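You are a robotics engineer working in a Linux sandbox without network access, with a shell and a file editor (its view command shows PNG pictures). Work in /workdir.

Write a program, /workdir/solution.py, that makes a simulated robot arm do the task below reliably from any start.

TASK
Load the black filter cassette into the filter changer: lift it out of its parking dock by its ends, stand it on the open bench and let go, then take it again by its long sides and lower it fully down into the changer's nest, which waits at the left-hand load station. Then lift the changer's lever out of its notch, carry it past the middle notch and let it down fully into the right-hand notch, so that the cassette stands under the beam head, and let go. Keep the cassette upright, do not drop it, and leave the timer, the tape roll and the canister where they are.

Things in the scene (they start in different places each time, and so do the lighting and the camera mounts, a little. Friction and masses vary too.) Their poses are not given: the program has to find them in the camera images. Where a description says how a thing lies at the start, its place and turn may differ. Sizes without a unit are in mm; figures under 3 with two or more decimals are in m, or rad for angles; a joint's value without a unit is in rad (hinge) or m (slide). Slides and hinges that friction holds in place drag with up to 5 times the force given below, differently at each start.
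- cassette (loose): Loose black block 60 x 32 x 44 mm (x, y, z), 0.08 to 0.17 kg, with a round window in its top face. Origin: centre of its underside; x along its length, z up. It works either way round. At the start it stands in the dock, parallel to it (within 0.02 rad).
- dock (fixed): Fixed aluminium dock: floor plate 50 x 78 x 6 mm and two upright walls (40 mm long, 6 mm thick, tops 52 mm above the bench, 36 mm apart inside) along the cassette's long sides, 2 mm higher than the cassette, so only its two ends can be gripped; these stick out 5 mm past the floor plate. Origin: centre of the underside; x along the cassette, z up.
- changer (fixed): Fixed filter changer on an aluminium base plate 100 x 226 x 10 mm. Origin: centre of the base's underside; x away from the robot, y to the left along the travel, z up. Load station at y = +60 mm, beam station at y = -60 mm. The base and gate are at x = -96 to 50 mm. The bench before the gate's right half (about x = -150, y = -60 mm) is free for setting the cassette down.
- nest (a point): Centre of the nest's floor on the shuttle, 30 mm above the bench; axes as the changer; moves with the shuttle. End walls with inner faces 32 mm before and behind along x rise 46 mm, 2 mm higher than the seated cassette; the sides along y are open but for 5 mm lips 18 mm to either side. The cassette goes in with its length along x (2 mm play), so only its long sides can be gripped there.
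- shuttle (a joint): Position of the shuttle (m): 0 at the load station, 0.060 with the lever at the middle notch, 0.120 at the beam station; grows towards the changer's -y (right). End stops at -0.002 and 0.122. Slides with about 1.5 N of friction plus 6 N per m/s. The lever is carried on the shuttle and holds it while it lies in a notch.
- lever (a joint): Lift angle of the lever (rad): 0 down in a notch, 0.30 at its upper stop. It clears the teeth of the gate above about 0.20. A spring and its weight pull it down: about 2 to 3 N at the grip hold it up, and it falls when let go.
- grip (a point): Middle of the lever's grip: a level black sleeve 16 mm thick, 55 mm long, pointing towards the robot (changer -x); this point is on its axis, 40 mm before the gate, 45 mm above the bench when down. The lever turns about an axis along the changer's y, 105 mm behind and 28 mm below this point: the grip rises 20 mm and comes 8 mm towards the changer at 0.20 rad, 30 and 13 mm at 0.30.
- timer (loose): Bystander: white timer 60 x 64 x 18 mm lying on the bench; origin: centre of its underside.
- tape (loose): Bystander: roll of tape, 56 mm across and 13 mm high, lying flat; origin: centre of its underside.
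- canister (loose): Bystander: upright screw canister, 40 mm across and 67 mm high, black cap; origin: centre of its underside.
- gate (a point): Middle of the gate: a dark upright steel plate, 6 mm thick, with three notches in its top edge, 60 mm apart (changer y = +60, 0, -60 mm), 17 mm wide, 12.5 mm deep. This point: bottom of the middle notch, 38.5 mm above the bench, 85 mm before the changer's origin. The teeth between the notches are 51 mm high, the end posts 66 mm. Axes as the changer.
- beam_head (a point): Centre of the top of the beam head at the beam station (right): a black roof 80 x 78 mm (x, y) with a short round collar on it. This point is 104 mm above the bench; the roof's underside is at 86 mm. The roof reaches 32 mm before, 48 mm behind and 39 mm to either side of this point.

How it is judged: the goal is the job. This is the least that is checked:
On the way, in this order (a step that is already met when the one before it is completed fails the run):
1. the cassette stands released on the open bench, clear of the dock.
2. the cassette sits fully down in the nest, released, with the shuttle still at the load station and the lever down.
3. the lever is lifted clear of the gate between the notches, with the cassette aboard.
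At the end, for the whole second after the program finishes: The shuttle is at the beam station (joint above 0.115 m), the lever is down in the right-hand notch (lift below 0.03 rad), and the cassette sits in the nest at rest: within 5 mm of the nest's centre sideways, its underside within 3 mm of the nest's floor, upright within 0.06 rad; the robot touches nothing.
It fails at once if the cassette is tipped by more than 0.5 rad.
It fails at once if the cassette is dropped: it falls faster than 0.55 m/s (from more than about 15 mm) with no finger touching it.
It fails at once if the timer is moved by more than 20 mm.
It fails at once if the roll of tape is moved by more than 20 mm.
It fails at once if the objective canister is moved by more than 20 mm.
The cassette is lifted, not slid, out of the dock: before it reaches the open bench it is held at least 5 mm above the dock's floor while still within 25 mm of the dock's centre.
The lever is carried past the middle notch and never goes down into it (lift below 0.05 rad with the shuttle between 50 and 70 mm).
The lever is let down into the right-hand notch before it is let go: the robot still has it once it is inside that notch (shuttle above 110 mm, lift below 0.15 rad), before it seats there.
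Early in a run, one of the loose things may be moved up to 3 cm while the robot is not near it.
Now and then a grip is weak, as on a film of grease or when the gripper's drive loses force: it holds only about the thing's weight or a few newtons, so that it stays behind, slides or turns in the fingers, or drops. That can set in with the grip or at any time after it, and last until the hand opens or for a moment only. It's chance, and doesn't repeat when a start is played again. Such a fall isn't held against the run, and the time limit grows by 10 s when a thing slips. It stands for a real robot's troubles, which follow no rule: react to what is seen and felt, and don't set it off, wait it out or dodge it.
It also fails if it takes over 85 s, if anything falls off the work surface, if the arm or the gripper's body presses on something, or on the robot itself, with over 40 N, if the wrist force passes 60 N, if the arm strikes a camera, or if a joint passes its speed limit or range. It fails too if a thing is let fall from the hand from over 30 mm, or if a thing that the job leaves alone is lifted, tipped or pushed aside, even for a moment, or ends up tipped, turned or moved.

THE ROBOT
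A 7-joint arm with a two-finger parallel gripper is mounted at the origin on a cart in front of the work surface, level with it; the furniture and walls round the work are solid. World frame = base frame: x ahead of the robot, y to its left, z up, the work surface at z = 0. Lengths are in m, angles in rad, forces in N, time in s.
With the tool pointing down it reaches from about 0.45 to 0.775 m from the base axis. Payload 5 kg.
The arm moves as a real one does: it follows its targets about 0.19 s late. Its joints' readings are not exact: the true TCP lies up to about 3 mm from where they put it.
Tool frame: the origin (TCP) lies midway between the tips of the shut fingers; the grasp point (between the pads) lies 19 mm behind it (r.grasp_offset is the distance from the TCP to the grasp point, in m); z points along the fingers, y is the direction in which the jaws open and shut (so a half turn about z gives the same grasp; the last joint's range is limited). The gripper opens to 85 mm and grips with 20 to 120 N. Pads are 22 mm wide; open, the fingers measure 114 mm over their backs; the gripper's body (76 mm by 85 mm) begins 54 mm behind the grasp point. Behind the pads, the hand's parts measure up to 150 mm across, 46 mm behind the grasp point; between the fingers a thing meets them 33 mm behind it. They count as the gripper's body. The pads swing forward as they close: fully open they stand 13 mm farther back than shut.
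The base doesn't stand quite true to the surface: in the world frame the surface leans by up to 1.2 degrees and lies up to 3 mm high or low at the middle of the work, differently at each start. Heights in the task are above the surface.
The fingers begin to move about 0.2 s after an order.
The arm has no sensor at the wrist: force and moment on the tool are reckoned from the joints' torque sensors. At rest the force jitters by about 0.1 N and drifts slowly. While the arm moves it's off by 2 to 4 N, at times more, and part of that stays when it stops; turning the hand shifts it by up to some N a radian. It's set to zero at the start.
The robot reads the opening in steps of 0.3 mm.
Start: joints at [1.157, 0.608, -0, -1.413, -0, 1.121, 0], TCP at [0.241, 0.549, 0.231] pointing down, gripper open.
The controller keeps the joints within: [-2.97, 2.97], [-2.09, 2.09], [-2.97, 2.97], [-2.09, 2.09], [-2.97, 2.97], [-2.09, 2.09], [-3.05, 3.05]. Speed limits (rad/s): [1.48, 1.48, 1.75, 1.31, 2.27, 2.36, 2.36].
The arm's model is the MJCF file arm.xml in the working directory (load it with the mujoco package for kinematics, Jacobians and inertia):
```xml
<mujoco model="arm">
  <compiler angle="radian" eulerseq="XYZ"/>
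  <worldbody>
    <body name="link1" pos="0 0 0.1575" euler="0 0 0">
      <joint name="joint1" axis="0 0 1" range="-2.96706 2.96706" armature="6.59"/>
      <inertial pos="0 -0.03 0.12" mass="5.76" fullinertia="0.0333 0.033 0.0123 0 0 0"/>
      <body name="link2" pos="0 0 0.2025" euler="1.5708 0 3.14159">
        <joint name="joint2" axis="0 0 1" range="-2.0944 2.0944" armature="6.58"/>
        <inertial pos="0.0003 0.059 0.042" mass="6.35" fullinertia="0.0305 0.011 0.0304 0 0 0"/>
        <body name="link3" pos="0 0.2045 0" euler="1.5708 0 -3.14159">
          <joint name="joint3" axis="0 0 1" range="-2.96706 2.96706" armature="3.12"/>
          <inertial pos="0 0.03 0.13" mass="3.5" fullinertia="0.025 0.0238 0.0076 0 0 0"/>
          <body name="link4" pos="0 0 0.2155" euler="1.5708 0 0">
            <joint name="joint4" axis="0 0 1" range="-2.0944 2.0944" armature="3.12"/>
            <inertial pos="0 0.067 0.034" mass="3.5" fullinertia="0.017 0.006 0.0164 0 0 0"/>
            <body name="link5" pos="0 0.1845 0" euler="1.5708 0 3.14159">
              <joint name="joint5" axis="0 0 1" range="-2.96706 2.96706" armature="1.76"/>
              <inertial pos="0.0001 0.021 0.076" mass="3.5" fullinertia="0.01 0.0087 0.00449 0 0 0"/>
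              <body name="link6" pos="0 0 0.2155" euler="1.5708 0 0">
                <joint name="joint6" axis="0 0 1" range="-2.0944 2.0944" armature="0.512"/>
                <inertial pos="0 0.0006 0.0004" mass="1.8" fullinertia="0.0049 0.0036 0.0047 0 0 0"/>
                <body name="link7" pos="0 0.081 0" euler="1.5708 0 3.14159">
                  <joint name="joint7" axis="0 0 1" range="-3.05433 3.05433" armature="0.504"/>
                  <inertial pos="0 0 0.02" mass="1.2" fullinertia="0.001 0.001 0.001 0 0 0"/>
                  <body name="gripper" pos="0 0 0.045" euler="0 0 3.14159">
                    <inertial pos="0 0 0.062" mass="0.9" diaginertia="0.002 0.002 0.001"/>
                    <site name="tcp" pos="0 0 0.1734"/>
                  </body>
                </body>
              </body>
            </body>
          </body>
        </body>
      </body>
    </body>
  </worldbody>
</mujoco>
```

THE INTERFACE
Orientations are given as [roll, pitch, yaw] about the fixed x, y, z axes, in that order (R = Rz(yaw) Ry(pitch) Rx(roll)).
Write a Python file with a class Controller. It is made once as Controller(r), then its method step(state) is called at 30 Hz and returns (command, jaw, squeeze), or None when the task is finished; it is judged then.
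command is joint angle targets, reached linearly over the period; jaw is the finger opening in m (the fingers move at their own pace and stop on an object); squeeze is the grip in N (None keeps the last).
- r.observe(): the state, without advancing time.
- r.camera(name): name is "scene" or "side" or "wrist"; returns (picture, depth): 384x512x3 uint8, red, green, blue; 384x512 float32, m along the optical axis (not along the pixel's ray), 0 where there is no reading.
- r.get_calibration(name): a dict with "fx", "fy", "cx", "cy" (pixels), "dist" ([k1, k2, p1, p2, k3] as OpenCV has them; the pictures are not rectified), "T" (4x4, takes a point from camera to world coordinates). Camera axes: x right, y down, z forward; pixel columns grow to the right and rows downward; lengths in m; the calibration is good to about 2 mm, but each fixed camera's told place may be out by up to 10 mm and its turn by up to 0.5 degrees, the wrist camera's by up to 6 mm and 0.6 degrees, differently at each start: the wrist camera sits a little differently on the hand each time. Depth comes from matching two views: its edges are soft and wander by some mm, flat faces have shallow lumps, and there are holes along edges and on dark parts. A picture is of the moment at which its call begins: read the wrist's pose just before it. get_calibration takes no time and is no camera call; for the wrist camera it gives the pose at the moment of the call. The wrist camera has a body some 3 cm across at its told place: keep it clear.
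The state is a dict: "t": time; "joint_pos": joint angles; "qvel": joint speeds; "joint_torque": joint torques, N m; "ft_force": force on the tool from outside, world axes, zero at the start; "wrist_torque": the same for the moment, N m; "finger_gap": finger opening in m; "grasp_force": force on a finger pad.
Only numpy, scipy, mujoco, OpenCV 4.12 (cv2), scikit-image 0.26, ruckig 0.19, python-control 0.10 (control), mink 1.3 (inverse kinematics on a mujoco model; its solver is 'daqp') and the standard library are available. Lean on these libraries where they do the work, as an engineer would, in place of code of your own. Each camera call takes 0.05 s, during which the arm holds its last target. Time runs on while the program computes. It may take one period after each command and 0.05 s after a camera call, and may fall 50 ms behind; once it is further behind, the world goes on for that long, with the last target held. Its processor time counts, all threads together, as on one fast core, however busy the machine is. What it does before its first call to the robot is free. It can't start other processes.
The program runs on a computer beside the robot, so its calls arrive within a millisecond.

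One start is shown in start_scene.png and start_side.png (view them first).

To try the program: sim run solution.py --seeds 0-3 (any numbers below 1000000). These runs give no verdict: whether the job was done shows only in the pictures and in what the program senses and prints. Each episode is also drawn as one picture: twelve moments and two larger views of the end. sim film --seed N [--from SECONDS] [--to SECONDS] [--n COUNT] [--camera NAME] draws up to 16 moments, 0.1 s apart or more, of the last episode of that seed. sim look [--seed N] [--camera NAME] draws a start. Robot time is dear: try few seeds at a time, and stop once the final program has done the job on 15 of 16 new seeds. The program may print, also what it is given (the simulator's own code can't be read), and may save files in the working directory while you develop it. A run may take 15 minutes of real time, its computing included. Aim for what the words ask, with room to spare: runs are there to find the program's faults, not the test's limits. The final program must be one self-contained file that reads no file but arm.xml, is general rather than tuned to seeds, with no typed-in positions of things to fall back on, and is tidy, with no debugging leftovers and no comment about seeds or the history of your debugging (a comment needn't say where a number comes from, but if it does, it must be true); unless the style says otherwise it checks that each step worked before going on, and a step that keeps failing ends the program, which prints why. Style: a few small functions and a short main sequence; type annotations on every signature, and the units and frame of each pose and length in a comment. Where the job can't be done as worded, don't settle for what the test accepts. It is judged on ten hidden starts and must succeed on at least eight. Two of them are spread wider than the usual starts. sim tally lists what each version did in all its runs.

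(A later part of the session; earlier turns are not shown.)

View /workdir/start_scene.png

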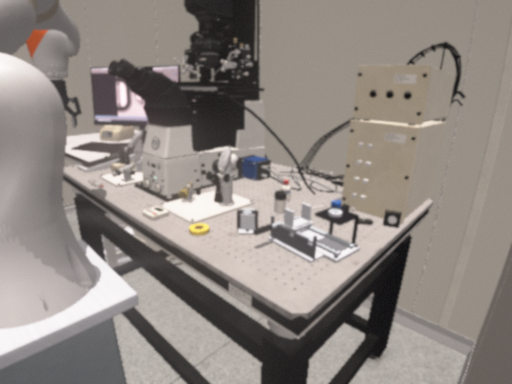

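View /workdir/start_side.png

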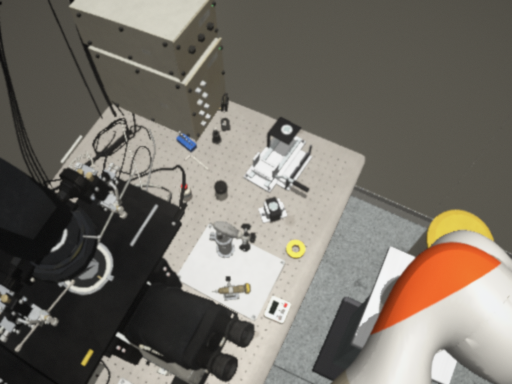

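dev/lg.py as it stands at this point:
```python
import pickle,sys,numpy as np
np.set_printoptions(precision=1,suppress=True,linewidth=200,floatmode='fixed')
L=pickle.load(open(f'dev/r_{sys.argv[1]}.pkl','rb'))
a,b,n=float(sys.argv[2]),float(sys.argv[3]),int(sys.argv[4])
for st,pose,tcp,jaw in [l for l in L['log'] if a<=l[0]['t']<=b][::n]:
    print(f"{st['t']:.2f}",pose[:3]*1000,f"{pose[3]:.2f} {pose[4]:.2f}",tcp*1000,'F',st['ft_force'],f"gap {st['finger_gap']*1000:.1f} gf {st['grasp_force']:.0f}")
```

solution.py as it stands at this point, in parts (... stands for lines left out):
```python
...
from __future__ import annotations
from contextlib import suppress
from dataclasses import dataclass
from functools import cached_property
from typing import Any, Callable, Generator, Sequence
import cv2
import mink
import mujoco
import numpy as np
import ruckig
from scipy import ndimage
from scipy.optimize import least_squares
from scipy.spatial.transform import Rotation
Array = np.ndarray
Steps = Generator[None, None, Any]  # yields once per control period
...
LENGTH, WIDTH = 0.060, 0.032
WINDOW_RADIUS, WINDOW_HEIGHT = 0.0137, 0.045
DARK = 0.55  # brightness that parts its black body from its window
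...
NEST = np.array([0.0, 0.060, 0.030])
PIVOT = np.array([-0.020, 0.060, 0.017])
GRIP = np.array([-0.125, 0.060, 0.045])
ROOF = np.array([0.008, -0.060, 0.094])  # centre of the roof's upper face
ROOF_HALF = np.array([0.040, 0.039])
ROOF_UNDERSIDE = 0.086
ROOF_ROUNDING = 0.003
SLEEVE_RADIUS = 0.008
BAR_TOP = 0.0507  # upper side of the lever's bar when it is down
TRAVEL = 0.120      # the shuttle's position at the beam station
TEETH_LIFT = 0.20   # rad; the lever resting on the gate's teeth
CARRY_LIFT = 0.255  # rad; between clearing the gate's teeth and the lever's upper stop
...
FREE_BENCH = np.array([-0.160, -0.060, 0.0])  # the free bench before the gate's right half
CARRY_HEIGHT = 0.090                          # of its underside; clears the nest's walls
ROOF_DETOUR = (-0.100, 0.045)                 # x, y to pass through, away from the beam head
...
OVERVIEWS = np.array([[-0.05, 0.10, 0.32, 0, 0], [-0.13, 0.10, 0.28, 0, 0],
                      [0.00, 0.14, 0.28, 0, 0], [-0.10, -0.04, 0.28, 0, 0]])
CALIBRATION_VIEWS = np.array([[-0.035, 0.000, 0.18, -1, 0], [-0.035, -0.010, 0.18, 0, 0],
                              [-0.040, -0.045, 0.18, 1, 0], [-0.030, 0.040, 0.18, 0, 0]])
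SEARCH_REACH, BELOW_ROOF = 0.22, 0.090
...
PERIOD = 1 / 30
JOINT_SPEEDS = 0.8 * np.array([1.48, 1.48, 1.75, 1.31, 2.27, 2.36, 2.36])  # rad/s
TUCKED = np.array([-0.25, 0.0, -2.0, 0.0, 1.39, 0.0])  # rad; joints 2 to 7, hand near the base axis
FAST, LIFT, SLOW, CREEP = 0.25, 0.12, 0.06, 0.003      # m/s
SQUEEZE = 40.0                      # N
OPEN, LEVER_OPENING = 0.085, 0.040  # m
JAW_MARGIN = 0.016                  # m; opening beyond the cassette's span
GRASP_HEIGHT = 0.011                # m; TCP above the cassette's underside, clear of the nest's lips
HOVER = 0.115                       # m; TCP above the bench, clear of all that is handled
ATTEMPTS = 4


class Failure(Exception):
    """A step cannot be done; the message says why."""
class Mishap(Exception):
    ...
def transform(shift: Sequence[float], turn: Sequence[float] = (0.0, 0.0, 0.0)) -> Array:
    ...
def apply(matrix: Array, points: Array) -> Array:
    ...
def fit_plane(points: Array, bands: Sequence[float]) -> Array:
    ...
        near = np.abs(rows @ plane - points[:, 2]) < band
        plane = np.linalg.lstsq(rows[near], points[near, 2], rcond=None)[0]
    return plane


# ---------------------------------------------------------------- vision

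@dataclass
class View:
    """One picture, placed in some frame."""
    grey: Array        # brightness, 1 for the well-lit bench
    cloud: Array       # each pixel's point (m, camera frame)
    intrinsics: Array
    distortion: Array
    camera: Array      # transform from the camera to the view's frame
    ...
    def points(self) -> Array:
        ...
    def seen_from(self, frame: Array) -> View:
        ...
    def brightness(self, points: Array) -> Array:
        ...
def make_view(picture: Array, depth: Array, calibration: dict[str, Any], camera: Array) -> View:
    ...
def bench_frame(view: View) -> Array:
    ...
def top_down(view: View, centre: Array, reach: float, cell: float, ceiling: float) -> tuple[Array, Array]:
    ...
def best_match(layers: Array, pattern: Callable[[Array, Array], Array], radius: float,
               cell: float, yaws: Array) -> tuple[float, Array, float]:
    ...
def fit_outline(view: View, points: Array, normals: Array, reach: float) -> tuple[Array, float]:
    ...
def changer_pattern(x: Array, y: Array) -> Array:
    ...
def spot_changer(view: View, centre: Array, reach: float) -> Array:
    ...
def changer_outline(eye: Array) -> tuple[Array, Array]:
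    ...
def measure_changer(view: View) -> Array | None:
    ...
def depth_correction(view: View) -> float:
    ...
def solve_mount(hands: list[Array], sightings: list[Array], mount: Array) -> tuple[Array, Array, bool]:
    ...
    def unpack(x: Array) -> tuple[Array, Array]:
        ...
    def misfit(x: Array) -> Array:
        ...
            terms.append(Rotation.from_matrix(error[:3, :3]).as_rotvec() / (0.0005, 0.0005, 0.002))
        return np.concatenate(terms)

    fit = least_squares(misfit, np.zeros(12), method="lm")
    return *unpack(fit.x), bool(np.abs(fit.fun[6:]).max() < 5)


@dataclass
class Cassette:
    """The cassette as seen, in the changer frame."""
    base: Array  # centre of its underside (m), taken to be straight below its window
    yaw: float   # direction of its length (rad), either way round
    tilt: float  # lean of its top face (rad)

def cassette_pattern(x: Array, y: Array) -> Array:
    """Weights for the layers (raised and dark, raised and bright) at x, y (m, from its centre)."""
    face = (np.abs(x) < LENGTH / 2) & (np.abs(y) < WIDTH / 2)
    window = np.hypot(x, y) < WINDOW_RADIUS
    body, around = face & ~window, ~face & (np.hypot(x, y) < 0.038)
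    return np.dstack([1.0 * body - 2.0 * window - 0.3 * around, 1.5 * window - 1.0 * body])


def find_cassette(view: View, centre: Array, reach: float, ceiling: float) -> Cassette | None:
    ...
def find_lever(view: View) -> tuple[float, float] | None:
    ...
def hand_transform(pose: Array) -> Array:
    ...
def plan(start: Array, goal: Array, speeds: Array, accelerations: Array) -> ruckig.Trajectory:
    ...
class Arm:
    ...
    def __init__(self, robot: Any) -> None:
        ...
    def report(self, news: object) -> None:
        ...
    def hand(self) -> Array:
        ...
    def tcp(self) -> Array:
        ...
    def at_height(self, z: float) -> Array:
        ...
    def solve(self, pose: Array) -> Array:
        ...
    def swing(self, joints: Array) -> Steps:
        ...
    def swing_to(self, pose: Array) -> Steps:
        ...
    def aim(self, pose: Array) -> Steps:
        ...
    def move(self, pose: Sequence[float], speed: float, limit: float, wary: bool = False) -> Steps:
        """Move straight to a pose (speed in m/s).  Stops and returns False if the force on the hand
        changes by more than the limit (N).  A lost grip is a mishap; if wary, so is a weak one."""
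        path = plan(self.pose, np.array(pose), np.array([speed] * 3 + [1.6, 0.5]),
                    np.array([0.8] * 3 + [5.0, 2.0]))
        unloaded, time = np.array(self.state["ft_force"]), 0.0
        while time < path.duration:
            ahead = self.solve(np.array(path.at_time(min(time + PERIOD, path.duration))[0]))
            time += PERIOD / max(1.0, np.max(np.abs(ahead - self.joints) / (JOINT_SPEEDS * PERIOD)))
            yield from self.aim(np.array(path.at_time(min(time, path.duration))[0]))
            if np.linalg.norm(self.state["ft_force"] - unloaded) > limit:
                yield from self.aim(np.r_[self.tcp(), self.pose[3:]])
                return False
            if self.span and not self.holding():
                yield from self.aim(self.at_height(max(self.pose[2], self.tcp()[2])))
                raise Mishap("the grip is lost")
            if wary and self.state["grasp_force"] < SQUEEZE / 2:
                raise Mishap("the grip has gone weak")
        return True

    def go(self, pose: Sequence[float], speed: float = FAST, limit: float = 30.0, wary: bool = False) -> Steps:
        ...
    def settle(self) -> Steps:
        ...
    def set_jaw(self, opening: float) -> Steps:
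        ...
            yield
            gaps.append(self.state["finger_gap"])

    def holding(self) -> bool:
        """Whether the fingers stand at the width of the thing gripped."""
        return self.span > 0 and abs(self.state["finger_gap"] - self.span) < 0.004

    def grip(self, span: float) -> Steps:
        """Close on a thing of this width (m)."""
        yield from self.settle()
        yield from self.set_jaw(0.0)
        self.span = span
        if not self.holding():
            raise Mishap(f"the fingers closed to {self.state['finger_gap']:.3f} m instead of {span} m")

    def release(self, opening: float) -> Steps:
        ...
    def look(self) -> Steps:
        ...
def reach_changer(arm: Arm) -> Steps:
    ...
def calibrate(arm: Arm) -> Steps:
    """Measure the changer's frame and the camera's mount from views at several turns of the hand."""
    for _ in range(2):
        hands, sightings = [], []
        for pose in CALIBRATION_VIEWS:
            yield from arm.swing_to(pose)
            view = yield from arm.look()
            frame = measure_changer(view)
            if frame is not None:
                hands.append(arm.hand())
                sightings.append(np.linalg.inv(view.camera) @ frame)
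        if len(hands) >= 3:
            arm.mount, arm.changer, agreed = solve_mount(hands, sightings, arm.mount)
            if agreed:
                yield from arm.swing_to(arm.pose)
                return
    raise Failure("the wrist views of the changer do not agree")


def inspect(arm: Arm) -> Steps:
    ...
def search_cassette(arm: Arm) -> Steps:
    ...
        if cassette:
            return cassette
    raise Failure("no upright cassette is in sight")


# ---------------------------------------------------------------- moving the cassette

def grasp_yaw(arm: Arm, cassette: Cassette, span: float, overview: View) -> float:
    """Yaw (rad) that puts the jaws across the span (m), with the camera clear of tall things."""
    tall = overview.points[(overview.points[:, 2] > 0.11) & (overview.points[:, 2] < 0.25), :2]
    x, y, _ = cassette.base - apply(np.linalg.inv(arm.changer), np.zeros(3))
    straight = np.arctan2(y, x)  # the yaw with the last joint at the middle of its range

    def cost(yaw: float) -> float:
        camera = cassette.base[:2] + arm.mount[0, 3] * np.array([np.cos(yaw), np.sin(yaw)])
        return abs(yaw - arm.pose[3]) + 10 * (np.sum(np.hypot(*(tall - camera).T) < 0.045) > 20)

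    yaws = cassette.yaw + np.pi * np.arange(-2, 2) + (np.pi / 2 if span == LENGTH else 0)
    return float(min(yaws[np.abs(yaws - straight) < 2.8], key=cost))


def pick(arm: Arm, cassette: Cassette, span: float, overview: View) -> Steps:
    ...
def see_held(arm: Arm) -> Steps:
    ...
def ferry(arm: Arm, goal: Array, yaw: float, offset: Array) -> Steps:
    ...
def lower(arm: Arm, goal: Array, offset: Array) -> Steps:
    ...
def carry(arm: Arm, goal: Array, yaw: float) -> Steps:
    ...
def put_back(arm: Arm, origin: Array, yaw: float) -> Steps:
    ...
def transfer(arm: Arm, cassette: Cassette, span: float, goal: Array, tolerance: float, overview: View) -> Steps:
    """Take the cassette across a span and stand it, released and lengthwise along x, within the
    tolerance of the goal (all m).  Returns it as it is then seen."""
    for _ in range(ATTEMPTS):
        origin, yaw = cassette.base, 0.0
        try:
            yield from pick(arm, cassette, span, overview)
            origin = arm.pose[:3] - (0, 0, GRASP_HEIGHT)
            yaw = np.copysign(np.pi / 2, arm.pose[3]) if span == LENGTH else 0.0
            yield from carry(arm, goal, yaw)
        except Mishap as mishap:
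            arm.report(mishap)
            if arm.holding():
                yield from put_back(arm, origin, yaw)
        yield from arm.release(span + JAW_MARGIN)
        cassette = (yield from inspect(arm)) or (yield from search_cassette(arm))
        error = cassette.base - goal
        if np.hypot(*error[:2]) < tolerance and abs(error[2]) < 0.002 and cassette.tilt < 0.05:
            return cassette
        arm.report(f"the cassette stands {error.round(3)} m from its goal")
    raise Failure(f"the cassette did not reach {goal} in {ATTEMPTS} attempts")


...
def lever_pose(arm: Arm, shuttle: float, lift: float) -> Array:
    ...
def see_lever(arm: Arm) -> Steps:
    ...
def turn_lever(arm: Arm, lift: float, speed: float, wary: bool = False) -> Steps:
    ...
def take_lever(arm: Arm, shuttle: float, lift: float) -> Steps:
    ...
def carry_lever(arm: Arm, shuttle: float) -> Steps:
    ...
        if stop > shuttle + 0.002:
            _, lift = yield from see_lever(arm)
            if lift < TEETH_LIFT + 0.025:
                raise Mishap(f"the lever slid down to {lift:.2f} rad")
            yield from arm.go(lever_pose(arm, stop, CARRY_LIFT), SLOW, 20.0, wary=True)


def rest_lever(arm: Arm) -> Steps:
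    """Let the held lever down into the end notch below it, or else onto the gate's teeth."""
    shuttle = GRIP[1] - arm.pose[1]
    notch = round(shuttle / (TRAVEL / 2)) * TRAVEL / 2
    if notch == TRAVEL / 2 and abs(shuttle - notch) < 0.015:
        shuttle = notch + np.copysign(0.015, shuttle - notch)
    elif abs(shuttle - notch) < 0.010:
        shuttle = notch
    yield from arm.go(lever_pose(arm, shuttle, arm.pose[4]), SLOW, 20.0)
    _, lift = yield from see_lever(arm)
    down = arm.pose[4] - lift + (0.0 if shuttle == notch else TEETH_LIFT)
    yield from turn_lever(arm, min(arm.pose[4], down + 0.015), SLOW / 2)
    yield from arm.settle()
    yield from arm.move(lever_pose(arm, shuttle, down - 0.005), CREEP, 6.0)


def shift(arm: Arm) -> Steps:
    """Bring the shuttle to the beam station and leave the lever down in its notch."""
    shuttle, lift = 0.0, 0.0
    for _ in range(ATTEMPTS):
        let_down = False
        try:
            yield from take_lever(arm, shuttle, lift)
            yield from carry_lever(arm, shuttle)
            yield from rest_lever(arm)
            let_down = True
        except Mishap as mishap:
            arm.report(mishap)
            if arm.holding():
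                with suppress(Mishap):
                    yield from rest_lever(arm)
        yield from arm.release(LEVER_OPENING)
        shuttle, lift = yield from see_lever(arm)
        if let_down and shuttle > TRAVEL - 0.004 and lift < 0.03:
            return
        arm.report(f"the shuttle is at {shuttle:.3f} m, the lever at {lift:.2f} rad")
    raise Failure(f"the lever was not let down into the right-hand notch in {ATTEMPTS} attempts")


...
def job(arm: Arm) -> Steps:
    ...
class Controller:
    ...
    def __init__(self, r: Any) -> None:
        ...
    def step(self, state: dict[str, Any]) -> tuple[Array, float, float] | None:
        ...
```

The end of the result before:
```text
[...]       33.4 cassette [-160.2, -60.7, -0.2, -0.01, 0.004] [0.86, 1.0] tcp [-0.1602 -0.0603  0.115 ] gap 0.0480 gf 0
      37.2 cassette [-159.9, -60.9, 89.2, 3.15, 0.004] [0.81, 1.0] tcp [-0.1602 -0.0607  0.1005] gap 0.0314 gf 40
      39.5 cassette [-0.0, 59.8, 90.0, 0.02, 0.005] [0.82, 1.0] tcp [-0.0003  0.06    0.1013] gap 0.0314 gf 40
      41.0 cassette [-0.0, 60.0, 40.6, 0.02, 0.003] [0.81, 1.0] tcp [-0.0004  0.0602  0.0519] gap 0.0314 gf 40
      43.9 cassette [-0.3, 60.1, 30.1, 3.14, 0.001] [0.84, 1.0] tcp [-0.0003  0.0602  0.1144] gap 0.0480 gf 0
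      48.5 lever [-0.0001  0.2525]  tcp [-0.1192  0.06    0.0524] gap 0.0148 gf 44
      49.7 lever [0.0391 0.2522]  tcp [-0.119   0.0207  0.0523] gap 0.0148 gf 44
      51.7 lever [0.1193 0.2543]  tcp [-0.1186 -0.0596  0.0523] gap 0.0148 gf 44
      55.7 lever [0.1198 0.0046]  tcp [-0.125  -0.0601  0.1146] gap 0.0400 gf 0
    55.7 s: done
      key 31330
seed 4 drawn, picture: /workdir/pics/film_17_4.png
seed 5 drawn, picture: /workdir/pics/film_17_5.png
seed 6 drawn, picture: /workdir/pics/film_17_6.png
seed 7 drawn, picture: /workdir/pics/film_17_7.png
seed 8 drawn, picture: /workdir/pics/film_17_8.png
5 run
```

```bash
cd /workdir; python dev/lg.py 26614 32.2 35.7 5; echo; python dev/lg.py 29861 41 50.3 5; python - <<'E'
import pickle,cv2,numpy as np
L=pickle.load(open('dev/r_26614.pkl','rb'))
V=L['views']; ims=[v[1][...,::-1] for v in V if 14<v[0]<46][:12]
sel=[ims[i] for i in (0,1,7,8,9,10)]
cv2.imwrite('dev/a.png',np.vstack([np.hstack(sel[:3]),np.hstack(sel[3:])]))
import sys; sys.path.insert(0,'.')
from solution import *
import glob
for f in sorted(glob.glob('dev/r_*.pkl')):
  o=[]
  for t,p,d,c,cam in pickle.load(open(f,'rb'))['views'][6:]:
    v=make_view(p,d,c,cam); tcp=cam[:3,3]
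    k=find_cassette(v,apply(cam,np.array([0,.05,.16])),.06,cam[2,3]-.142+.045)
    if k:
        a=np.linspace(0,6.28,30); top=k.base+(0,0,.045); e=np.array([np.cos(k.yaw),np.sin(k.yaw),0])
        o.append((np.median(v.brightness(top+.007*np.c_[np.cos(a),np.sin(a),0*a])),np.median(v.brightness(top+np.array([-.025,-.02,.02,.025])[:,None]*e))))
  o=np.array(o); print(f,'window min',o[:,0].min().round(2),'body max',o[:,1].max().round(2))
E
```

View /workdir/dev/a.png

```text
32.34 [-160.1  -59.5  101.0] -3.12 0.00 [-160.1  -59.6  100.9] F [-4.1  1.1 -1.6] gap 31.4 gf 39
32.51 [-157.2  -54.6  101.0] -3.05 0.00 [-160.0  -59.4  101.0] F [-4.8  0.2 -1.6] gap 31.4 gf 39
32.67 [-149.2  -40.6  101.1] -2.84 0.00 [-157.9  -55.7  100.9] F [-4.2 -1.4 -0.5] gap 31.4 gf 39
32.84 [-139.0  -22.8  101.1] -2.58 0.00 [-151.4  -44.5  101.0] F [-5.5 -1.7 -1.3] gap 31.4 gf 39
33.01 [-128.7   -4.9  101.2] -2.31 0.00 [-142.0  -28.3  101.1] F [-5.9 -1.3 -2.5] gap 31.4 gf 39
33.17 [-118.4   12.9  101.3] -2.04 0.00 [-131.9  -10.9  101.1] F [-5.2 -1.5  0.2] gap 31.4 gf 39
33.34 [-108.4   30.4  101.3] -1.78 0.00 [-121.7    7.0  101.2] F [-4.8 -3.1 -0.6] gap 31.4 gf 39
33.51 [-101.7   42.1  101.4] -1.61 0.00 [-111.7   24.4  101.3] F [-3.8 -3.3 -1.8] gap 31.4 gf 39
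33.67 [-100.0   45.0  101.4] -1.56 0.00 [-104.2   37.6  101.3] F [-5.0 -3.6 -0.8] gap 31.4 gf 39
33.84 [-99.0  45.2 101.4] -1.55 0.00 [-101.0   43.4  101.3] F [-4.4 -3.4 -1.2] gap 31.4 gf 39
34.01 [-90.8  46.4 101.4] -1.42 0.00 [-99.2  44.8 101.4] F [-4.9 -3.9 -0.8] gap 31.4 gf 39
34.17 [-75.0  48.7 101.4] -1.17 0.00 [-92.8  45.9 101.4] F [-6.1 -3.1 -2.1] gap 31.4 gf 39
34.34 [-58.0  51.3 101.4] -0.91 0.00 [-79.6  48.0 101.4] F [-4.9 -2.9 -1.1] gap 31.4 gf 39
34.51 [-40.9  53.9 101.4] -0.64 0.00 [-63.3  50.4 101.4] F [-3.5 -3.8  0.3] gap 31.4 gf 39
34.67 [-23.8  56.4 101.4] -0.37 0.00 [-46.4  52.9 101.3] F [-5.2 -4.1 -0.7] gap 31.4 gf 39
34.84 [ -8.4  58.7 101.4] -0.13 0.00 [-29.4  55.5 101.3] F [-3.4 -3.9 -1.2] gap 31.4 gf 39
35.01 [ -0.8  59.9 101.4] -0.01 0.00 [-13.8  57.9 101.3] F [-1.5 -3.0 -1.2] gap 31.4 gf 39
35.17 [ -0.0  60.0 101.4] 0.00 0.00 [ -4.1  59.4 101.3] F [-1.7 -3.9 -0.6] gap 31.4 gf 39
35.34 [ -0.0  60.0 101.4] 0.00 0.00 [ -0.9  59.8 101.3] F [-1.7 -3.4 -0.1] gap 31.4 gf 39
35.51 [ -0.0  60.0 101.4] 0.00 0.00 [ -0.2  60.0 101.3] F [-1.8 -3.5 -0.8] gap 31.4 gf 39

41.02 [-125.0   60.0   26.3] 0.00 0.00 [-125.1   60.0   27.4] F [1.0 4.9 1.3] gap 40.0 gf 0
41.19 [-125.0   60.0   26.3] 0.00 0.00 [-125.0   60.0   26.5] F [0.6 4.6 0.9] gap 40.0 gf 0
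41.36 [-125.0   60.0   26.3] 0.00 0.00 [-125.0   60.0   26.3] F [0.9 4.7 0.6] gap 31.7 gf 0
41.52 [-125.0   60.0   26.3] 0.00 0.00 [-125.0   60.0   26.3] F [0.7 4.7 2.2] gap 14.8 gf 45
41.69 [-124.9   60.0   27.0] 0.00 0.01 [-125.0   60.0   26.3] F [0.6 4.7 2.1] gap 14.8 gf 45
41.86 [-124.1   60.0   32.0] 0.00 0.05 [-125.1   60.1   26.9] F [ 0.2  4.8 -1.1] gap 14.8 gf 45
42.02 [-123.2   60.0   38.0] 0.00 0.11 [-124.8   60.0   30.5] F [-5.7  5.2 -0.2] gap 14.8 gf 45
42.19 [-123.0   60.0   39.6] 0.00 0.13 [-124.2   60.0   35.6] F [-7.4  5.0  2.0] gap 14.8 gf 45
42.36 [-122.8   60.0   40.2] 0.00 0.13 [-123.8   60.0   38.5] F [-7.6  4.9  2.0] gap 14.8 gf 45
42.52 [-121.4   60.0   45.1] 0.00 0.18 [-123.6   60.0   39.9] F [-6.4  6.3  1.2] gap 14.8 gf 45
42.69 [-119.7   60.0   51.0] 0.00 0.24 [-122.8   60.0   43.6] F [-11.4   7.1   4.0] gap 14.8 gf 45
42.86 [-119.3   60.0   52.5] 0.00 0.25 [-121.6   59.9   48.8] F [-15.2   6.8   7.4] gap 14.8 gf 46
43.02 [-119.3   60.0   52.5] 0.00 0.26 [-120.8   59.9   51.5] F [-14.1   6.6   6.8] gap 14.8 gf 46
43.19 [-119.3   60.0   52.5] 0.00 0.26 [-120.6   59.9   52.3] F [-13.4   6.0   6.0] gap 14.8 gf 46
43.36 [-119.3   60.0   52.5] 0.00 0.26 [-120.5   59.9   52.5] F [-13.8   6.2   5.2] gap 14.8 gf 46
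43.52 [-119.3   60.0   52.5] 0.00 0.26 [-120.6   59.9   52.4] F [-13.7   6.3   5.5] gap 14.8 gf 46
43.74 [-119.3   57.6   52.5] 0.00 0.26 [-120.6   59.9   52.4] F [-13.7   6.4   5.6] gap 14.8 gf 46
43.91 [-119.3   47.8   52.5] 0.00 0.26 [-120.6   58.2   52.5] F [-12.0  11.7   6.1] gap 14.8 gf 46
44.08 [-119.3   37.8   52.5] 0.00 0.26 [-120.5   50.8   52.5] F [-12.2  12.1   7.1] gap 14.8 gf 46
44.24 [-119.3   27.8   52.5] 0.00 0.26 [-120.6   41.3   52.4] F [-12.5  12.7   7.2] gap 14.8 gf 46
44.41 [-119.3   20.2   52.5] 0.00 0.26 [-120.6   31.4   52.5] F [-13.5  12.5   7.5] gap 14.8 gf 46
44.58 [-119.3   20.0   52.5] 0.00 0.26 [-120.6   23.4   52.4] F [-13.5  11.7  10.0] gap 14.8 gf 46
44.74 [-119.3   20.0   52.5] 0.00 0.26 [-120.6   20.9   52.5] F [-13.1  11.6   8.1] gap 14.8 gf 46
44.91 [-119.3   20.0   52.5] 0.00 0.26 [-120.7   20.4   52.4] F [-13.3  11.7   8.2] gap 14.8 gf 46
45.08 [-119.3   20.0   52.5] 0.00 0.26 [-120.6   20.3   52.5] F [-13.2  11.9   7.8] gap 14.8 gf 46
45.29 [-119.3   18.9   52.5] 0.00 0.26 [-120.6   20.3   52.5] F [-13.5  11.9   7.9] gap 14.8 gf 46
45.46 [-119.3    9.8   52.5] 0.00 0.26 [-120.7   19.1   52.5] F [-13.6  12.9   9.2] gap 14.8 gf 46
45.62 [-119.3   -0.2   52.5] 0.00 0.26 [-120.7   12.5   52.4] F [-13.0  13.5   8.6] gap 14.8 gf 46
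45.79 [-119.3  -10.2   52.5] 0.00 0.26 [-120.6    3.2   52.5] F [-14.7  12.0   8.5] gap 14.8 gf 46
45.96 [-119.3  -20.2   52.5] 0.00 0.26 [-120.6   -6.6   52.5] F [-14.9  13.1   8.3] gap 14.8 gf 46
46.12 [-119.3  -30.2   52.5] 0.00 0.26 [-120.7  -16.6   52.5] F [-15.0  12.4   7.5] gap 14.8 gf 46
46.29 [-119.3  -40.2   52.5] 0.00 0.26 [-120.7  -26.7   52.5] F [-14.0  12.2   9.5] gap 14.8 gf 46
46.46 [-119.3  -50.2   52.5] 0.00 0.26 [-120.7  -36.6   52.5] F [-14.7  12.4   8.5] gap 14.8 gf 46
46.62 [-119.3  -59.1   52.5] 0.00 0.26 [-120.8  -46.7   52.5] F [-15.3  12.9   9.6] gap 14.8 gf 46
46.79 [-119.3  -60.0   52.5] 0.00 0.26 [-120.8  -55.5   52.5] F [-14.3  11.9   9.0] gap 14.8 gf 46
46.96 [-119.3  -60.0   52.5] 0.00 0.26 [-120.7  -58.9   52.5] F [-15.0  11.3   8.9] gap 14.8 gf 46
47.12 [-119.3  -60.0   52.5] 0.00 0.26 [-120.8  -59.6   52.5] F [-15.1  10.6   8.8] gap 14.8 gf 46
47.29 [-119.3  -60.0   52.5] 0.00 0.26 [-120.7  -59.8   52.5] F [-15.2  10.5   8.9] gap 14.8 gf 46
47.51 [-119.5  -60.0   52.2] 0.00 0.25 [-120.7  -59.8   52.5] F [-15.4  10.5   8.8] gap 14.8 gf 46
47.67 [-120.5  -60.0   48.4] 0.00 0.22 [-120.9  -59.8   52.0] F [-15.2  10.9   9.6] gap 14.8 gf 46
47.84 [-121.5  -60.0   44.5] 0.00 0.17 [-121.8  -59.7   49.3] F [-16.2  12.0  11.3] gap 14.8 gf 46
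48.01 [-122.6  -60.0   40.8] 0.00 0.14 [-122.6  -59.8   45.4] F [-12.5  10.1   7.6] gap 14.8 gf 46
48.17 [-123.0  -60.0   39.7] 0.00 0.13 [-123.3  -59.7   42.0] F [-9.1  8.9  3.6] gap 14.8 gf 45
48.34 [-123.6  -60.0   35.6] 0.00 0.10 [-123.9  -59.7   39.9] F [-9.3 10.3  5.9] gap 14.8 gf 46
48.51 [-124.2  -60.0   31.6] 0.00 0.04 [-124.4  -59.7   36.5] F [-9.1 10.0  6.4] gap 14.8 gf 46
48.67 [-124.8  -60.0   28.4] 0.00 0.02 [-124.8  -59.7   32.5] F [-5.6  9.0  1.3] gap 14.8 gf 45
48.84 [-124.8  -60.0   28.4] 0.00 0.02 [-125.1  -59.6   29.4] F [-2.1  8.3  1.1] gap 14.8 gf 45
49.01 [-124.8  -60.0   28.4] 0.00 0.02 [-125.1  -59.7   28.5] F [-1.1  7.8  1.1] gap 14.8 gf 45
49.17 [-124.8  -60.0   28.4] 0.00 0.02 [-125.1  -59.7   28.3] F [-1.3  8.3  1.1] gap 14.8 gf 45
49.34 [-124.8  -60.0   28.0] 0.00 0.02 [-125.2  -59.7   28.3] F [-1.3  8.4  1.2] gap 14.8 gf 45
49.51 [-124.9  -60.0   27.5] 0.00 0.01 [-125.2  -59.7   27.9] F [-0.6  8.2  1.5] gap 14.8 gf 45
49.67 [-124.9  -60.0   27.0] 0.00 0.01 [-125.2  -59.7   27.5] F [-0.2  8.6  1.2] gap 14.8 gf 45
49.84 [-125.0  -60.0   26.5] 0.00 0.00 [-125.3  -59.7   27.0] F [-0.5  8.2  1.3] gap 14.8 gf 45
50.01 [-125.0  -60.0   26.3] 0.00 0.00 [-125.3  -59.7   26.5] F [-0.3  8.5  1.9] gap 14.8 gf 45
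50.17 [-125.0  -60.0   26.3] 0.00 0.00 [-125.2  -59.7   26.3] F [-0.6  8.1  3.5] gap 14.8 gf 45
dev/r_25144.pkl window min 0.87 body max 0.17
dev/r_26614.pkl window min 1.0 body max 0.16
dev/r_27749.pkl window min 1.11 body max 0.32
dev/r_29645.pkl window min 0.98 body max 0.42
dev/r_29657.pkl window min 1.0 body max 0.23
dev/r_29861.pkl window min 0.96 body max 0.24
dev/r_30398.pkl window min 0.99 body max 0.2
dev/r_31330.pkl window min 0.99 body max 0.15
dev/r_31592.pkl window min 1.09 body max 0.34
```

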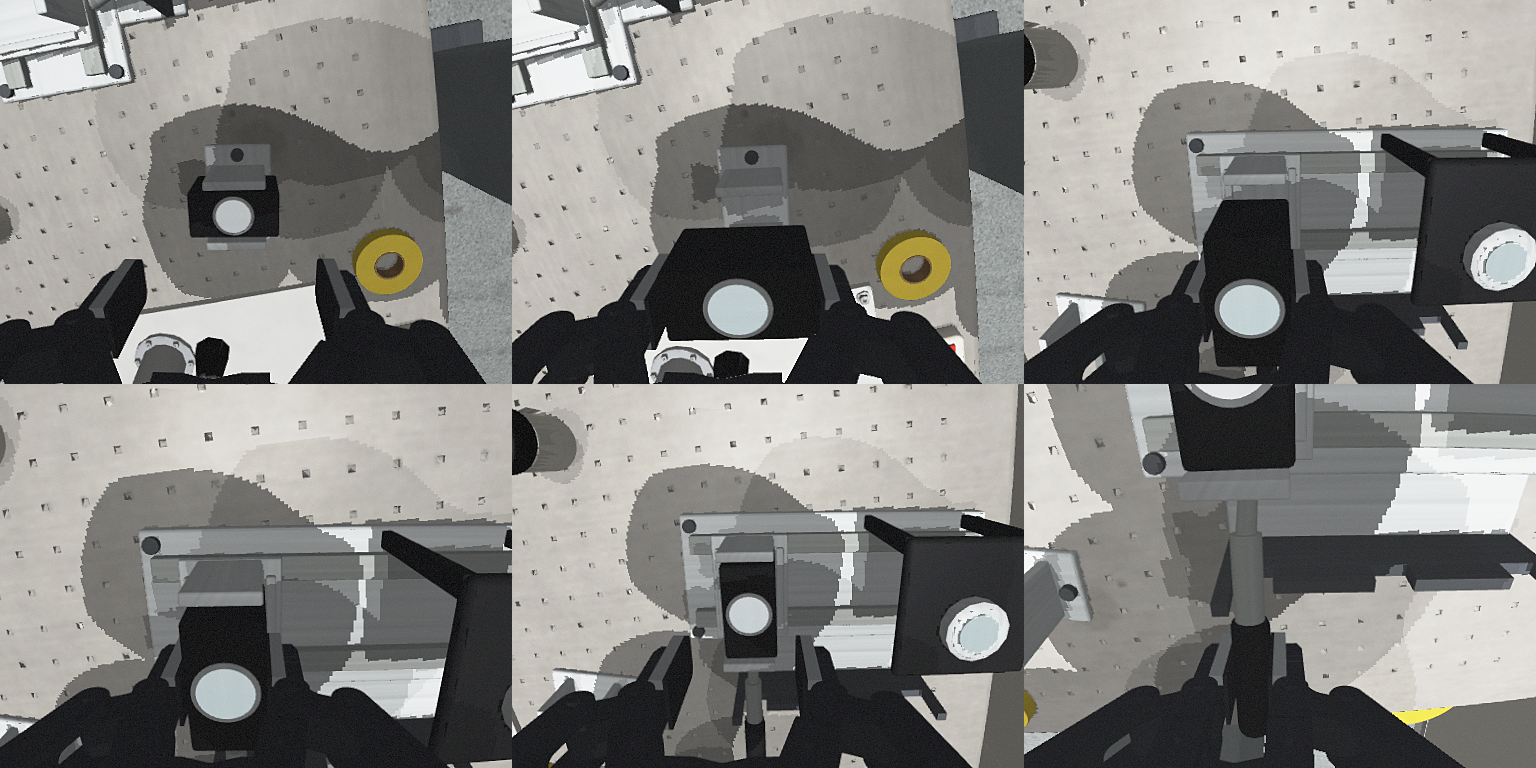

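```bash
cd /workdir; cat > dev/t4.py <<'E'
import sys,pickle,glob; sys.path.insert(0,'.')
from solution import *
M=mujoco.MjModel.from_xml_path('arm.xml'); K=mink.Configuration(M)
for f in sorted(glob.glob('dev/r_*.pkl')):
    L=pickle.load(open(f,'rb')); H=[];S=[];V=[]
    sc=depth_correction(make_view(*L['views'][1][1:]).seen_from(spot_changer(make_view(*L['views'][1][1:]),np.zeros(2),.08)))
    for t,p,d,c,cam in L['views'][2:6]:
        st=min(L['log'],key=lambda l:abs(l[0]['t']-t))[0]; K.update(st['joint_pos']); h=K.get_transform_frame_to_world('tcp','site').as_matrix()
        v=make_view(p,d*sc,c,cam); H.append(h); S.append(np.linalg.inv(cam)@measure_changer(v)); V.append(v)
    m0=np.linalg.inv(h)@c['T']
    m,W,ok=solve_mount(H,S,m0); o=[]
    for v in V:
        x,y,z=apply(m,v.cloud.reshape(-1,3)).T
        k=(abs(x-.011)<.002)&(abs(abs(y)-.046)<.003)&(z>-.035)&(z<.005)
        o.append((np.median(x[k])*1000,np.percentile(z[k],98)*1000))
    lv=[l for l in L['log'] if abs(l[1][4]-.255)<1e-6 and abs(l[1][1]-.06)<1e-4][-1]
    print(f,((m-m0)[:3,3]*1000).round(1),np.round(o,1).T.tolist(),'deflection',((lv[2]-lv[1][:3])[0]*1000).round(2))
E
python dev/t4.py
```

```text
dev/r_25144.pkl [-1.2  0.4  0. ] [[10.7, 10.8, 10.7, 10.8], [-18.4, -18.8, -18.1, -18.2]] deflection 0.12
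dev/r_26614.pkl [-1.1  3.6 -0. ] [[10.8, 10.8, 10.9, 10.9], [-17.6, -17.3, -18.0, -16.8]] deflection -0.06
dev/r_27749.pkl [ 2.6 -1.3  0. ] [[10.8, 10.7, 10.8, 10.8], [-17.9, -17.5, -17.6, -18.5]] deflection -0.16
dev/r_29645.pkl [4.3 0.3 0. ] [[10.8, 10.8, 10.8, 10.8], [-15.2, -15.5, -16.1, -15.5]] deflection -0.45
dev/r_29657.pkl [-0.9 -0.5 -0. ] [[10.5, 10.5, 10.5, 10.5], [-20.5, -19.8, -19.7, -20.6]] deflection 0.58
dev/r_29861.pkl [-1.2  1.  -0. ] [[10.9, 10.9, 10.8, 10.8], [-11.4, -11.4, -11.7, -12.1]] deflection -1.29
dev/r_30398.pkl [-4.6  0.6 -0. ] [[10.5, 10.6, 10.6, 10.6], [-13.4, -14.7, -14.1, -13.5]] deflection -0.76
dev/r_31330.pkl [ 1.   3.6 -0. ] [[10.9, 10.9, 10.9, 10.9], [-18.0, -16.1, -16.8, -16.9]] deflection 0.07
dev/r_31592.pkl [1.7 5.2 0. ] [[10.8, 10.7, 10.8, 10.8], [-17.2, -16.8, -15.6, -17.0]] deflection -0.26
```

```bash
cd /workdir; python - <<'E'
s=open('solution.py').read()
def rep(a,b):
    global s
    assert s.count(a)==1,(a,s.count(a)); s=s.replace(a,b)
rep('''    window = np.hypot(x, y) < WINDOW_RADIUS
    body, around = face & ~window, ~face & (np.hypot(x, y) < 0.038)
    return np.dstack([1.0 * body - 2.0 * window - 0.3 * around, 1.5 * window - 1.0 * body])
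''','''    distance = np.hypot(x, y)
    glass = distance < WINDOW_RADIUS - 0.002  # the metal ring round it may look dark or bright
    body, around = face & (distance > WINDOW_RADIUS), ~face & (distance < 0.038)
    return np.dstack([1.0 * body - 3.0 * glass - 0.3 * around, 2.0 * glass - 1.0 * body])
''')
rep('''@dataclass
class Cassette:''','''def level_mount(view: View, mount: Array) -> Array:
    """The mount (camera -> hand), shifted along the fingers so that the fully open fingertips
    are seen where they belong.  Turning the hand about its axis cannot reveal this shift."""
    x, y, z = apply(mount, view.cloud.reshape(-1, 3)).T
    pads = (np.abs(x - 0.011) < 0.002) & (np.abs(np.abs(y) - 0.046) < 0.003) & (np.abs(z - OPEN_TIPS) < 0.020)
    if pads.sum() < 50:
        return mount
    return transform((0, 0, np.clip(OPEN_TIPS - np.percentile(z[pads], 98), -0.006, 0.006))) @ mount


@dataclass
class Cassette:''')
rep('''            arm.mount, arm.changer, agreed = solve_mount(hands, sightings, arm.mount)
''','''            mount = level_mount(view, solve_mount(hands, sightings, arm.mount)[0])
            arm.mount, arm.changer, agreed = solve_mount(hands, sightings, mount)
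''')
rep("GRASP_HEIGHT = 0.011 ","OPEN_TIPS = -0.017                  # m, hand z; where the depth shows the open fingers ending\nGRASP_HEIGHT = 0.012 ")
a=s.index("def grasp_yaw");b=s.index("def pick")
s=s[:a]+'''def jaw_yaws(arm: Arm, place: Array, heading: float, span: float) -> Array:
    """The hand's yaws (rad), within the last joint's range, that put the jaws across the span (m)
    of a cassette at a place (m) with its length along a heading (rad)."""
    x, y, _ = place - apply(np.linalg.inv(arm.changer), np.zeros(3))
    yaws = heading + np.pi * np.arange(-2, 2) + (np.pi / 2 if span == LENGTH else 0)
    return yaws[np.abs(yaws - np.arctan2(y, x)) < 2.8]


def grasp_yaw(arm: Arm, cassette: Cassette, span: float, overview: View) -> float:
    """Yaw (rad) to grip the span (m) with little turning and the camera clear of tall things."""
    tall = overview.points[(overview.points[:, 2] > 0.11) & (overview.points[:, 2] < 0.25), :2]

    def cost(yaw: float) -> float:
        camera = cassette.base[:2] + arm.mount[0, 3] * np.array([np.cos(yaw), np.sin(yaw)])
        blocked = np.sum(np.hypot(*(tall - camera).T) < 0.045) > 20
        return abs(yaw - arm.pose[3]) + abs(yaw) + 20 * blocked

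    return float(min(jaw_yaws(arm, cassette.base, cassette.yaw, span), key=cost))


'''+s[b:]
rep("            yaw = np.copysign(np.pi / 2, arm.pose[3]) if span == LENGTH else 0.0\n",
    "            yaw = min(jaw_yaws(arm, goal, 0.0, span), key=lambda y: abs(y - arm.pose[3]) + 2 * abs(y))\n")
rep('''wary and self.state["grasp_force"] < SQUEEZE / 2:''','wary and self.weak():')
rep('''    def grip(self''','''    def weak(self) -> bool:
        """Whether the pads press far less than ordered."""
        return self.state["grasp_force"] < SQUEEZE / 2

    def grip(self''')
a=s.index("def rest_lever");b=s.index("def shift(")
s=s[:a]+'''def rest_lever(arm: Arm) -> Steps:
    """Let the held lever down into the end notch below it, or else onto the gate's teeth.
    In a failing grip it is first taken away from above the middle notch."""
    shuttle, seat = GRIP[1] - arm.pose[1], TEETH_LIFT
    if abs(shuttle - TRAVEL / 2) > TRAVEL / 2 - 0.010:
        shuttle, seat = TRAVEL * round(shuttle / TRAVEL), 0.0
    elif abs(shuttle - TRAVEL / 2) < 0.015 and arm.weak():
        shuttle = TRAVEL / 2 + np.copysign(0.015, shuttle - TRAVEL / 2)
    yield from arm.go(lever_pose(arm, shuttle, arm.pose[4]), SLOW, 20.0)
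    _, lift = yield from see_lever(arm)
    down = arm.pose[4] - max(lift - seat, 0.0)  # the hand's pitch when the lever touches down
    yield from turn_lever(arm, min(arm.pose[4], down + 0.015), SLOW / 2)
    yield from arm.settle()
    yield from arm.move(lever_pose(arm, shuttle, down - 0.005), CREEP, 6.0)


'''+s[b:]
open('solution.py','w').write(s)
E
cat > dev/inj.py <<'E'

_D=Controller
class Controller(_D):
    done=set(); until=0
    def step(s,st):
        a=s.arm; t=st['t']; key=int(a.robot.get_calibration('side')['T'][0,3]*1e5); lever=a.span==0.016
        def once(n):
            if n in s.done: return False
            s.done.add(n); print('  INJECT',n,round(t,2)); return True
        if key==29861:
            if lever and a.pose[4]>.1 and once('weak lift'): st=dict(st,grasp_force=5.)
            if lever and a.pose[1]<0.004 and once('weak crossing'): st=dict(st,grasp_force=5.)
            if lever and a.pose[1]<-0.035 and once('drop lever'): s.until=t+.4
        if key==29657:
            if a.span==LENGTH and a.pose[1]<-.03 and once('drop cassette'): s.until=t+.3
            if a.span==WIDTH and a.pose[0]>-.002 and once('tilt'):
                global find_cassette; f=find_cassette
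                def g(*k):
                    global find_cassette; find_cassette=f; c=f(*k); c.tilt=.1; return c
                find_cassette=g
        r=_D.step(s,st)
        if r and t<s.until: r=(r[0],max(a.span,.016)+.012,r[2])
        return r
E
cat solution.py dev/wrap.py dev/inj.py > dev/runi.py; sim run dev/runi.py --seeds 4,6
cat > dev/t5.py <<'E'
import sys,pickle,glob; sys.path.insert(0,'.')
from solution import *
for f in sorted(glob.glob('dev/r_*.pkl')):
    L=pickle.load(open(f,'rb')); v=make_view(*L['views'][1][1:]); v=v.seen_from(spot_changer(v,np.zeros(2),.08))
    c=find_cassette(v,OVERVIEWS[0],.22,.09); P=v.points; d=P[:,:2]-c.base[:2]; e=np.array([np.cos(c.yaw),np.sin(c.yaw)]); al=abs(d@e); ac=abs(d@[-e[1],e[0]]); r=np.hypot(*d.T)
    def q(x): return round(np.sort(x)[10]*1000) if len(x)>10 else None
    print(f,'along>10mm',q(al[(ac<.022)&(al>.04)&(P[:,2]>.015)&(P[:,2]<.25)]),'r z>.08',q(r[(P[:,2]>.08)&(P[:,2]<.25)]),'r z>.13',q(r[(P[:,2]>.13)&(P[:,2]<.25)]),'zmax',P[P[:,2]<.25,2].max().round(3))
E
python dev/t5.py
```

```text
seed 4: ran (70.69 s, 1.86 s of it while the program computed)
  peaks (forces smoothed over 0.04 s; joint_speed as a share of its limit): {'wrist_N': 13.46, 'joint_speed': 0.8}
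  printed:
      changer score 0.68
      changer score 0.85
      4.8 cassette [-92.9, 150.3, 5.9, 2.52, 0.006] [0.85, 1.0] tcp [-0.0526  0.0955  0.3182] gap 0.0849 gf 0
      mount True 1.0040929138621382 [-1.5517  1.1893 -0.002 ] changer [ 0.6029 -0.2515 -0.0004] [1.0, 0.99, 0.99, 1.0] res [array([-0., -0.,  0.]), array([-0.2, -0.1, -0. ]), array([-0., -0., -0.]), array([0.3, 0.1, 0.1])]
      mount True 1.0040929138621382 [-0.0019  0.2199 -0.0012] changer [ 0.603  -0.2515  0.0039] [] res [array([-0. , -0.1,  0. ]), array([-0.2, -0. , -0. ]), array([ 0.1, -0. , -0. ]), array([0.2, 0.1, 0.1])]
      14.6 cassette [-100.2, 149.7, 6.1, 2.52, 0.002] [0.9, 1.0] tcp [-0.0929  0.1503  0.1154] gap 0.0759 gf 0
      18.3 cassette [-99.9, 149.7, 88.7, 2.55, 0.002] [0.89, 1.0] tcp [-0.1002  0.1497  0.1014] gap 0.0597 gf 43
      20.6 cassette [-159.8, -59.6, 89.7, -0.01, 0.008] [0.89, 1.0] tcp [-0.1599 -0.0598  0.1027] gap 0.0593 gf 45
      22.6 cassette [-160.0, -59.8, 10.7, 3.12, 0.0] [0.89, 1.0] tcp [-0.1602 -0.0601  0.0236] gap 0.0593 gf 45
      25.8 cassette [-160.1, -60.2, -0.3, 3.12, 0.002] [0.94, 1.0] tcp [-0.1601 -0.0602  0.1145] gap 0.0759 gf 0
      27.8 cassette [-160.2, -60.5, -0.3, 0.0, 0.004] [0.89, 1.0] tcp [-0.1601 -0.0602  0.115 ] gap 0.0480 gf 0
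      31.6 cassette [-160.0, -60.6, 89.2, 0.02, 0.002] [0.83, 1.0] tcp [-0.1602 -0.0605  0.1015] gap 0.0314 gf 40
      33.9 cassette [0.0, 59.8, 90.0, 0.02, 0.003] [0.85, 1.0] tcp [-0.0003  0.06    0.1023] gap 0.0314 gf 40
      35.4 cassette [-0.1, 60.1, 40.6, -0.06, 0.006] [0.85, 1.0] tcp [-0.0004  0.0603  0.0528] gap 0.0314 gf 40
      38.3 cassette [-0.2, 60.0, 30.0, 3.15, 0.004] [0.88, 1.0] tcp [-0.0003  0.0602  0.1144] gap 0.0480 gf 0
      INJECT weak lift 41.67
    41.7 s: the grip has gone weak
      42.2 lever [0.0004 0.1001]  tcp [-0.1236  0.0601  0.037 ] gap 0.0148 gf 44
      45.5 lever [-0.      0.0022]  tcp [-0.125   0.06    0.1146] gap 0.0400 gf 0
    45.5 s: the shuttle is at -0.000 m, the lever at 0.00 rad
      49.2 lever [0.0003 0.2491]  tcp [-0.1196  0.06    0.0524] gap 0.0148 gf 44
      50.4 lever [0.0393 0.2496]  tcp [-0.1195  0.0209  0.0524] gap 0.0148 gf 44
      INJECT weak crossing 50.8
    50.8 s: the grip has gone weak
      51.4 lever [0.0463 0.249 ]  tcp [-0.1195  0.0141  0.0524] gap 0.0148 gf 44
      54.5 lever [0.0456 0.187 ]  tcp [-0.121   0.015   0.1147] gap 0.0400 gf 0
    54.5 s: the shuttle is at 0.046 m, the lever at 0.19 rad
      57.9 lever [0.0458 0.2491]  tcp [-0.1195  0.0144  0.0523] gap 0.0148 gf 44
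      INJECT drop lever 58.85
    59.1 s: the grip has gone weak
      59.4 lever [0.103  0.1847]  tcp [-0.1193 -0.0489  0.0525] gap 0.0279 gf 2
      61.2 lever [0.1094 0.1853]  tcp [-0.1192 -0.0492  0.1147] gap 0.0400 gf 0
    61.2 s: the shuttle is at 0.109 m, the lever at 0.19 rad
      64.5 lever [0.1096 0.2508]  tcp [-0.1195 -0.0493  0.0523] gap 0.0148 gf 44
      65.2 lever [0.1194 0.2502]  tcp [-0.1195 -0.0592  0.0524] gap 0.0148 gf 44
      69.2 lever [0.1195 0.0015]  tcp [-0.1249 -0.0601  0.1145] gap 0.0400 gf 0
    69.2 s: done
      key 29861
seed 6: ran (30.61 s, 2.56 s of it while the program computed)
  peaks (forces smoothed over 0.04 s; joint_speed as a share of its limit): {'wrist_N': 15.52, 'joint_speed': 0.8}
  printed:
      changer score 0.68
      changer score 0.86
      4.9 cassette [-144.2, 174.5, 5.9, 0.0, 0.005] [0.79, 0.98] tcp [-0.0494  0.1104  0.3126] gap 0.0849 gf 0
      mount True 0.9995899984346026 [-0.7382 -0.5836 -0.0017] changer [ 0.6315 -0.2732  0.0065] [0.87, 0.93, 0.97, 0.99] res [array([ 0.1, -0. , -0. ]), array([-0.4, -0.1, -0. ]), array([0.1, 0.1, 0. ]), array([0.3, 0.1, 0.1])]
      mount True 0.9995899984346026 [ 0.0058  0.1744 -0.0008] changer [ 0.6314 -0.2733  0.003 ] [] res [array([ 0.1, -0.1, -0. ]), array([-0.4, -0.1, -0. ]), array([0.1, 0.1, 0. ]), array([0.2, 0.1, 0.1])]
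      14.9 cassette [-150.2, 172.7, 6.0, 3.18, 0.004] [0.9, 1.0] tcp [-0.1442  0.1745  0.1154] gap 0.0759 gf 0
      18.7 cassette [-150.6, 172.6, 88.8, 3.18, 0.004] [0.91, 1.0] tcp [-0.1502  0.1727  0.1016] gap 0.0597 gf 43
      INJECT drop cassette 20.38
    20.7 s: the grip is lost
      NONE find_cassette 21.6833 [0.1]
      NONE find_cassette 24.2583 [0.25]
      NONE find_cassette 25.7667 [0.28]
      NONE find_cassette 27.3917 [0.22]
      NONE find_cassette 28.9 [0.25]
    28.9 s: giving up: no upright cassette is in sight
      key 29657
seed 4 drawn, picture: /workdir/pics/film_19_4.png
seed 6 drawn, picture: /workdir/pics/film_19_6.png
2 run
dev/r_25144.pkl along>10mm 84 r z>.08 118 r z>.13 118 zmax 0.243
dev/r_26614.pkl along>10mm 69 r z>.08 43 r z>.13 43 zmax 0.249
dev/r_27749.pkl along>10mm 261 r z>.08 37 r z>.13 37 zmax 0.248
dev/r_29645.pkl along>10mm 90 r z>.08 38 r z>.13 38 zmax 0.249
dev/r_29657.pkl along>10mm 47 r z>.08 72 r z>.13 72 zmax 0.25
dev/r_29861.pkl along>10mm 43 r z>.08 54 r z>.13 54 zmax 0.243
dev/r_30398.pkl along>10mm 95 r z>.08 72 r z>.13 72 zmax 0.25
dev/r_31330.pkl along>10mm 65 r z>.08 70 r z>.13 70 zmax 0.244
dev/r_31592.pkl along>10mm None r z>.08 106 r z>.13 109 zmax 0.248
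```

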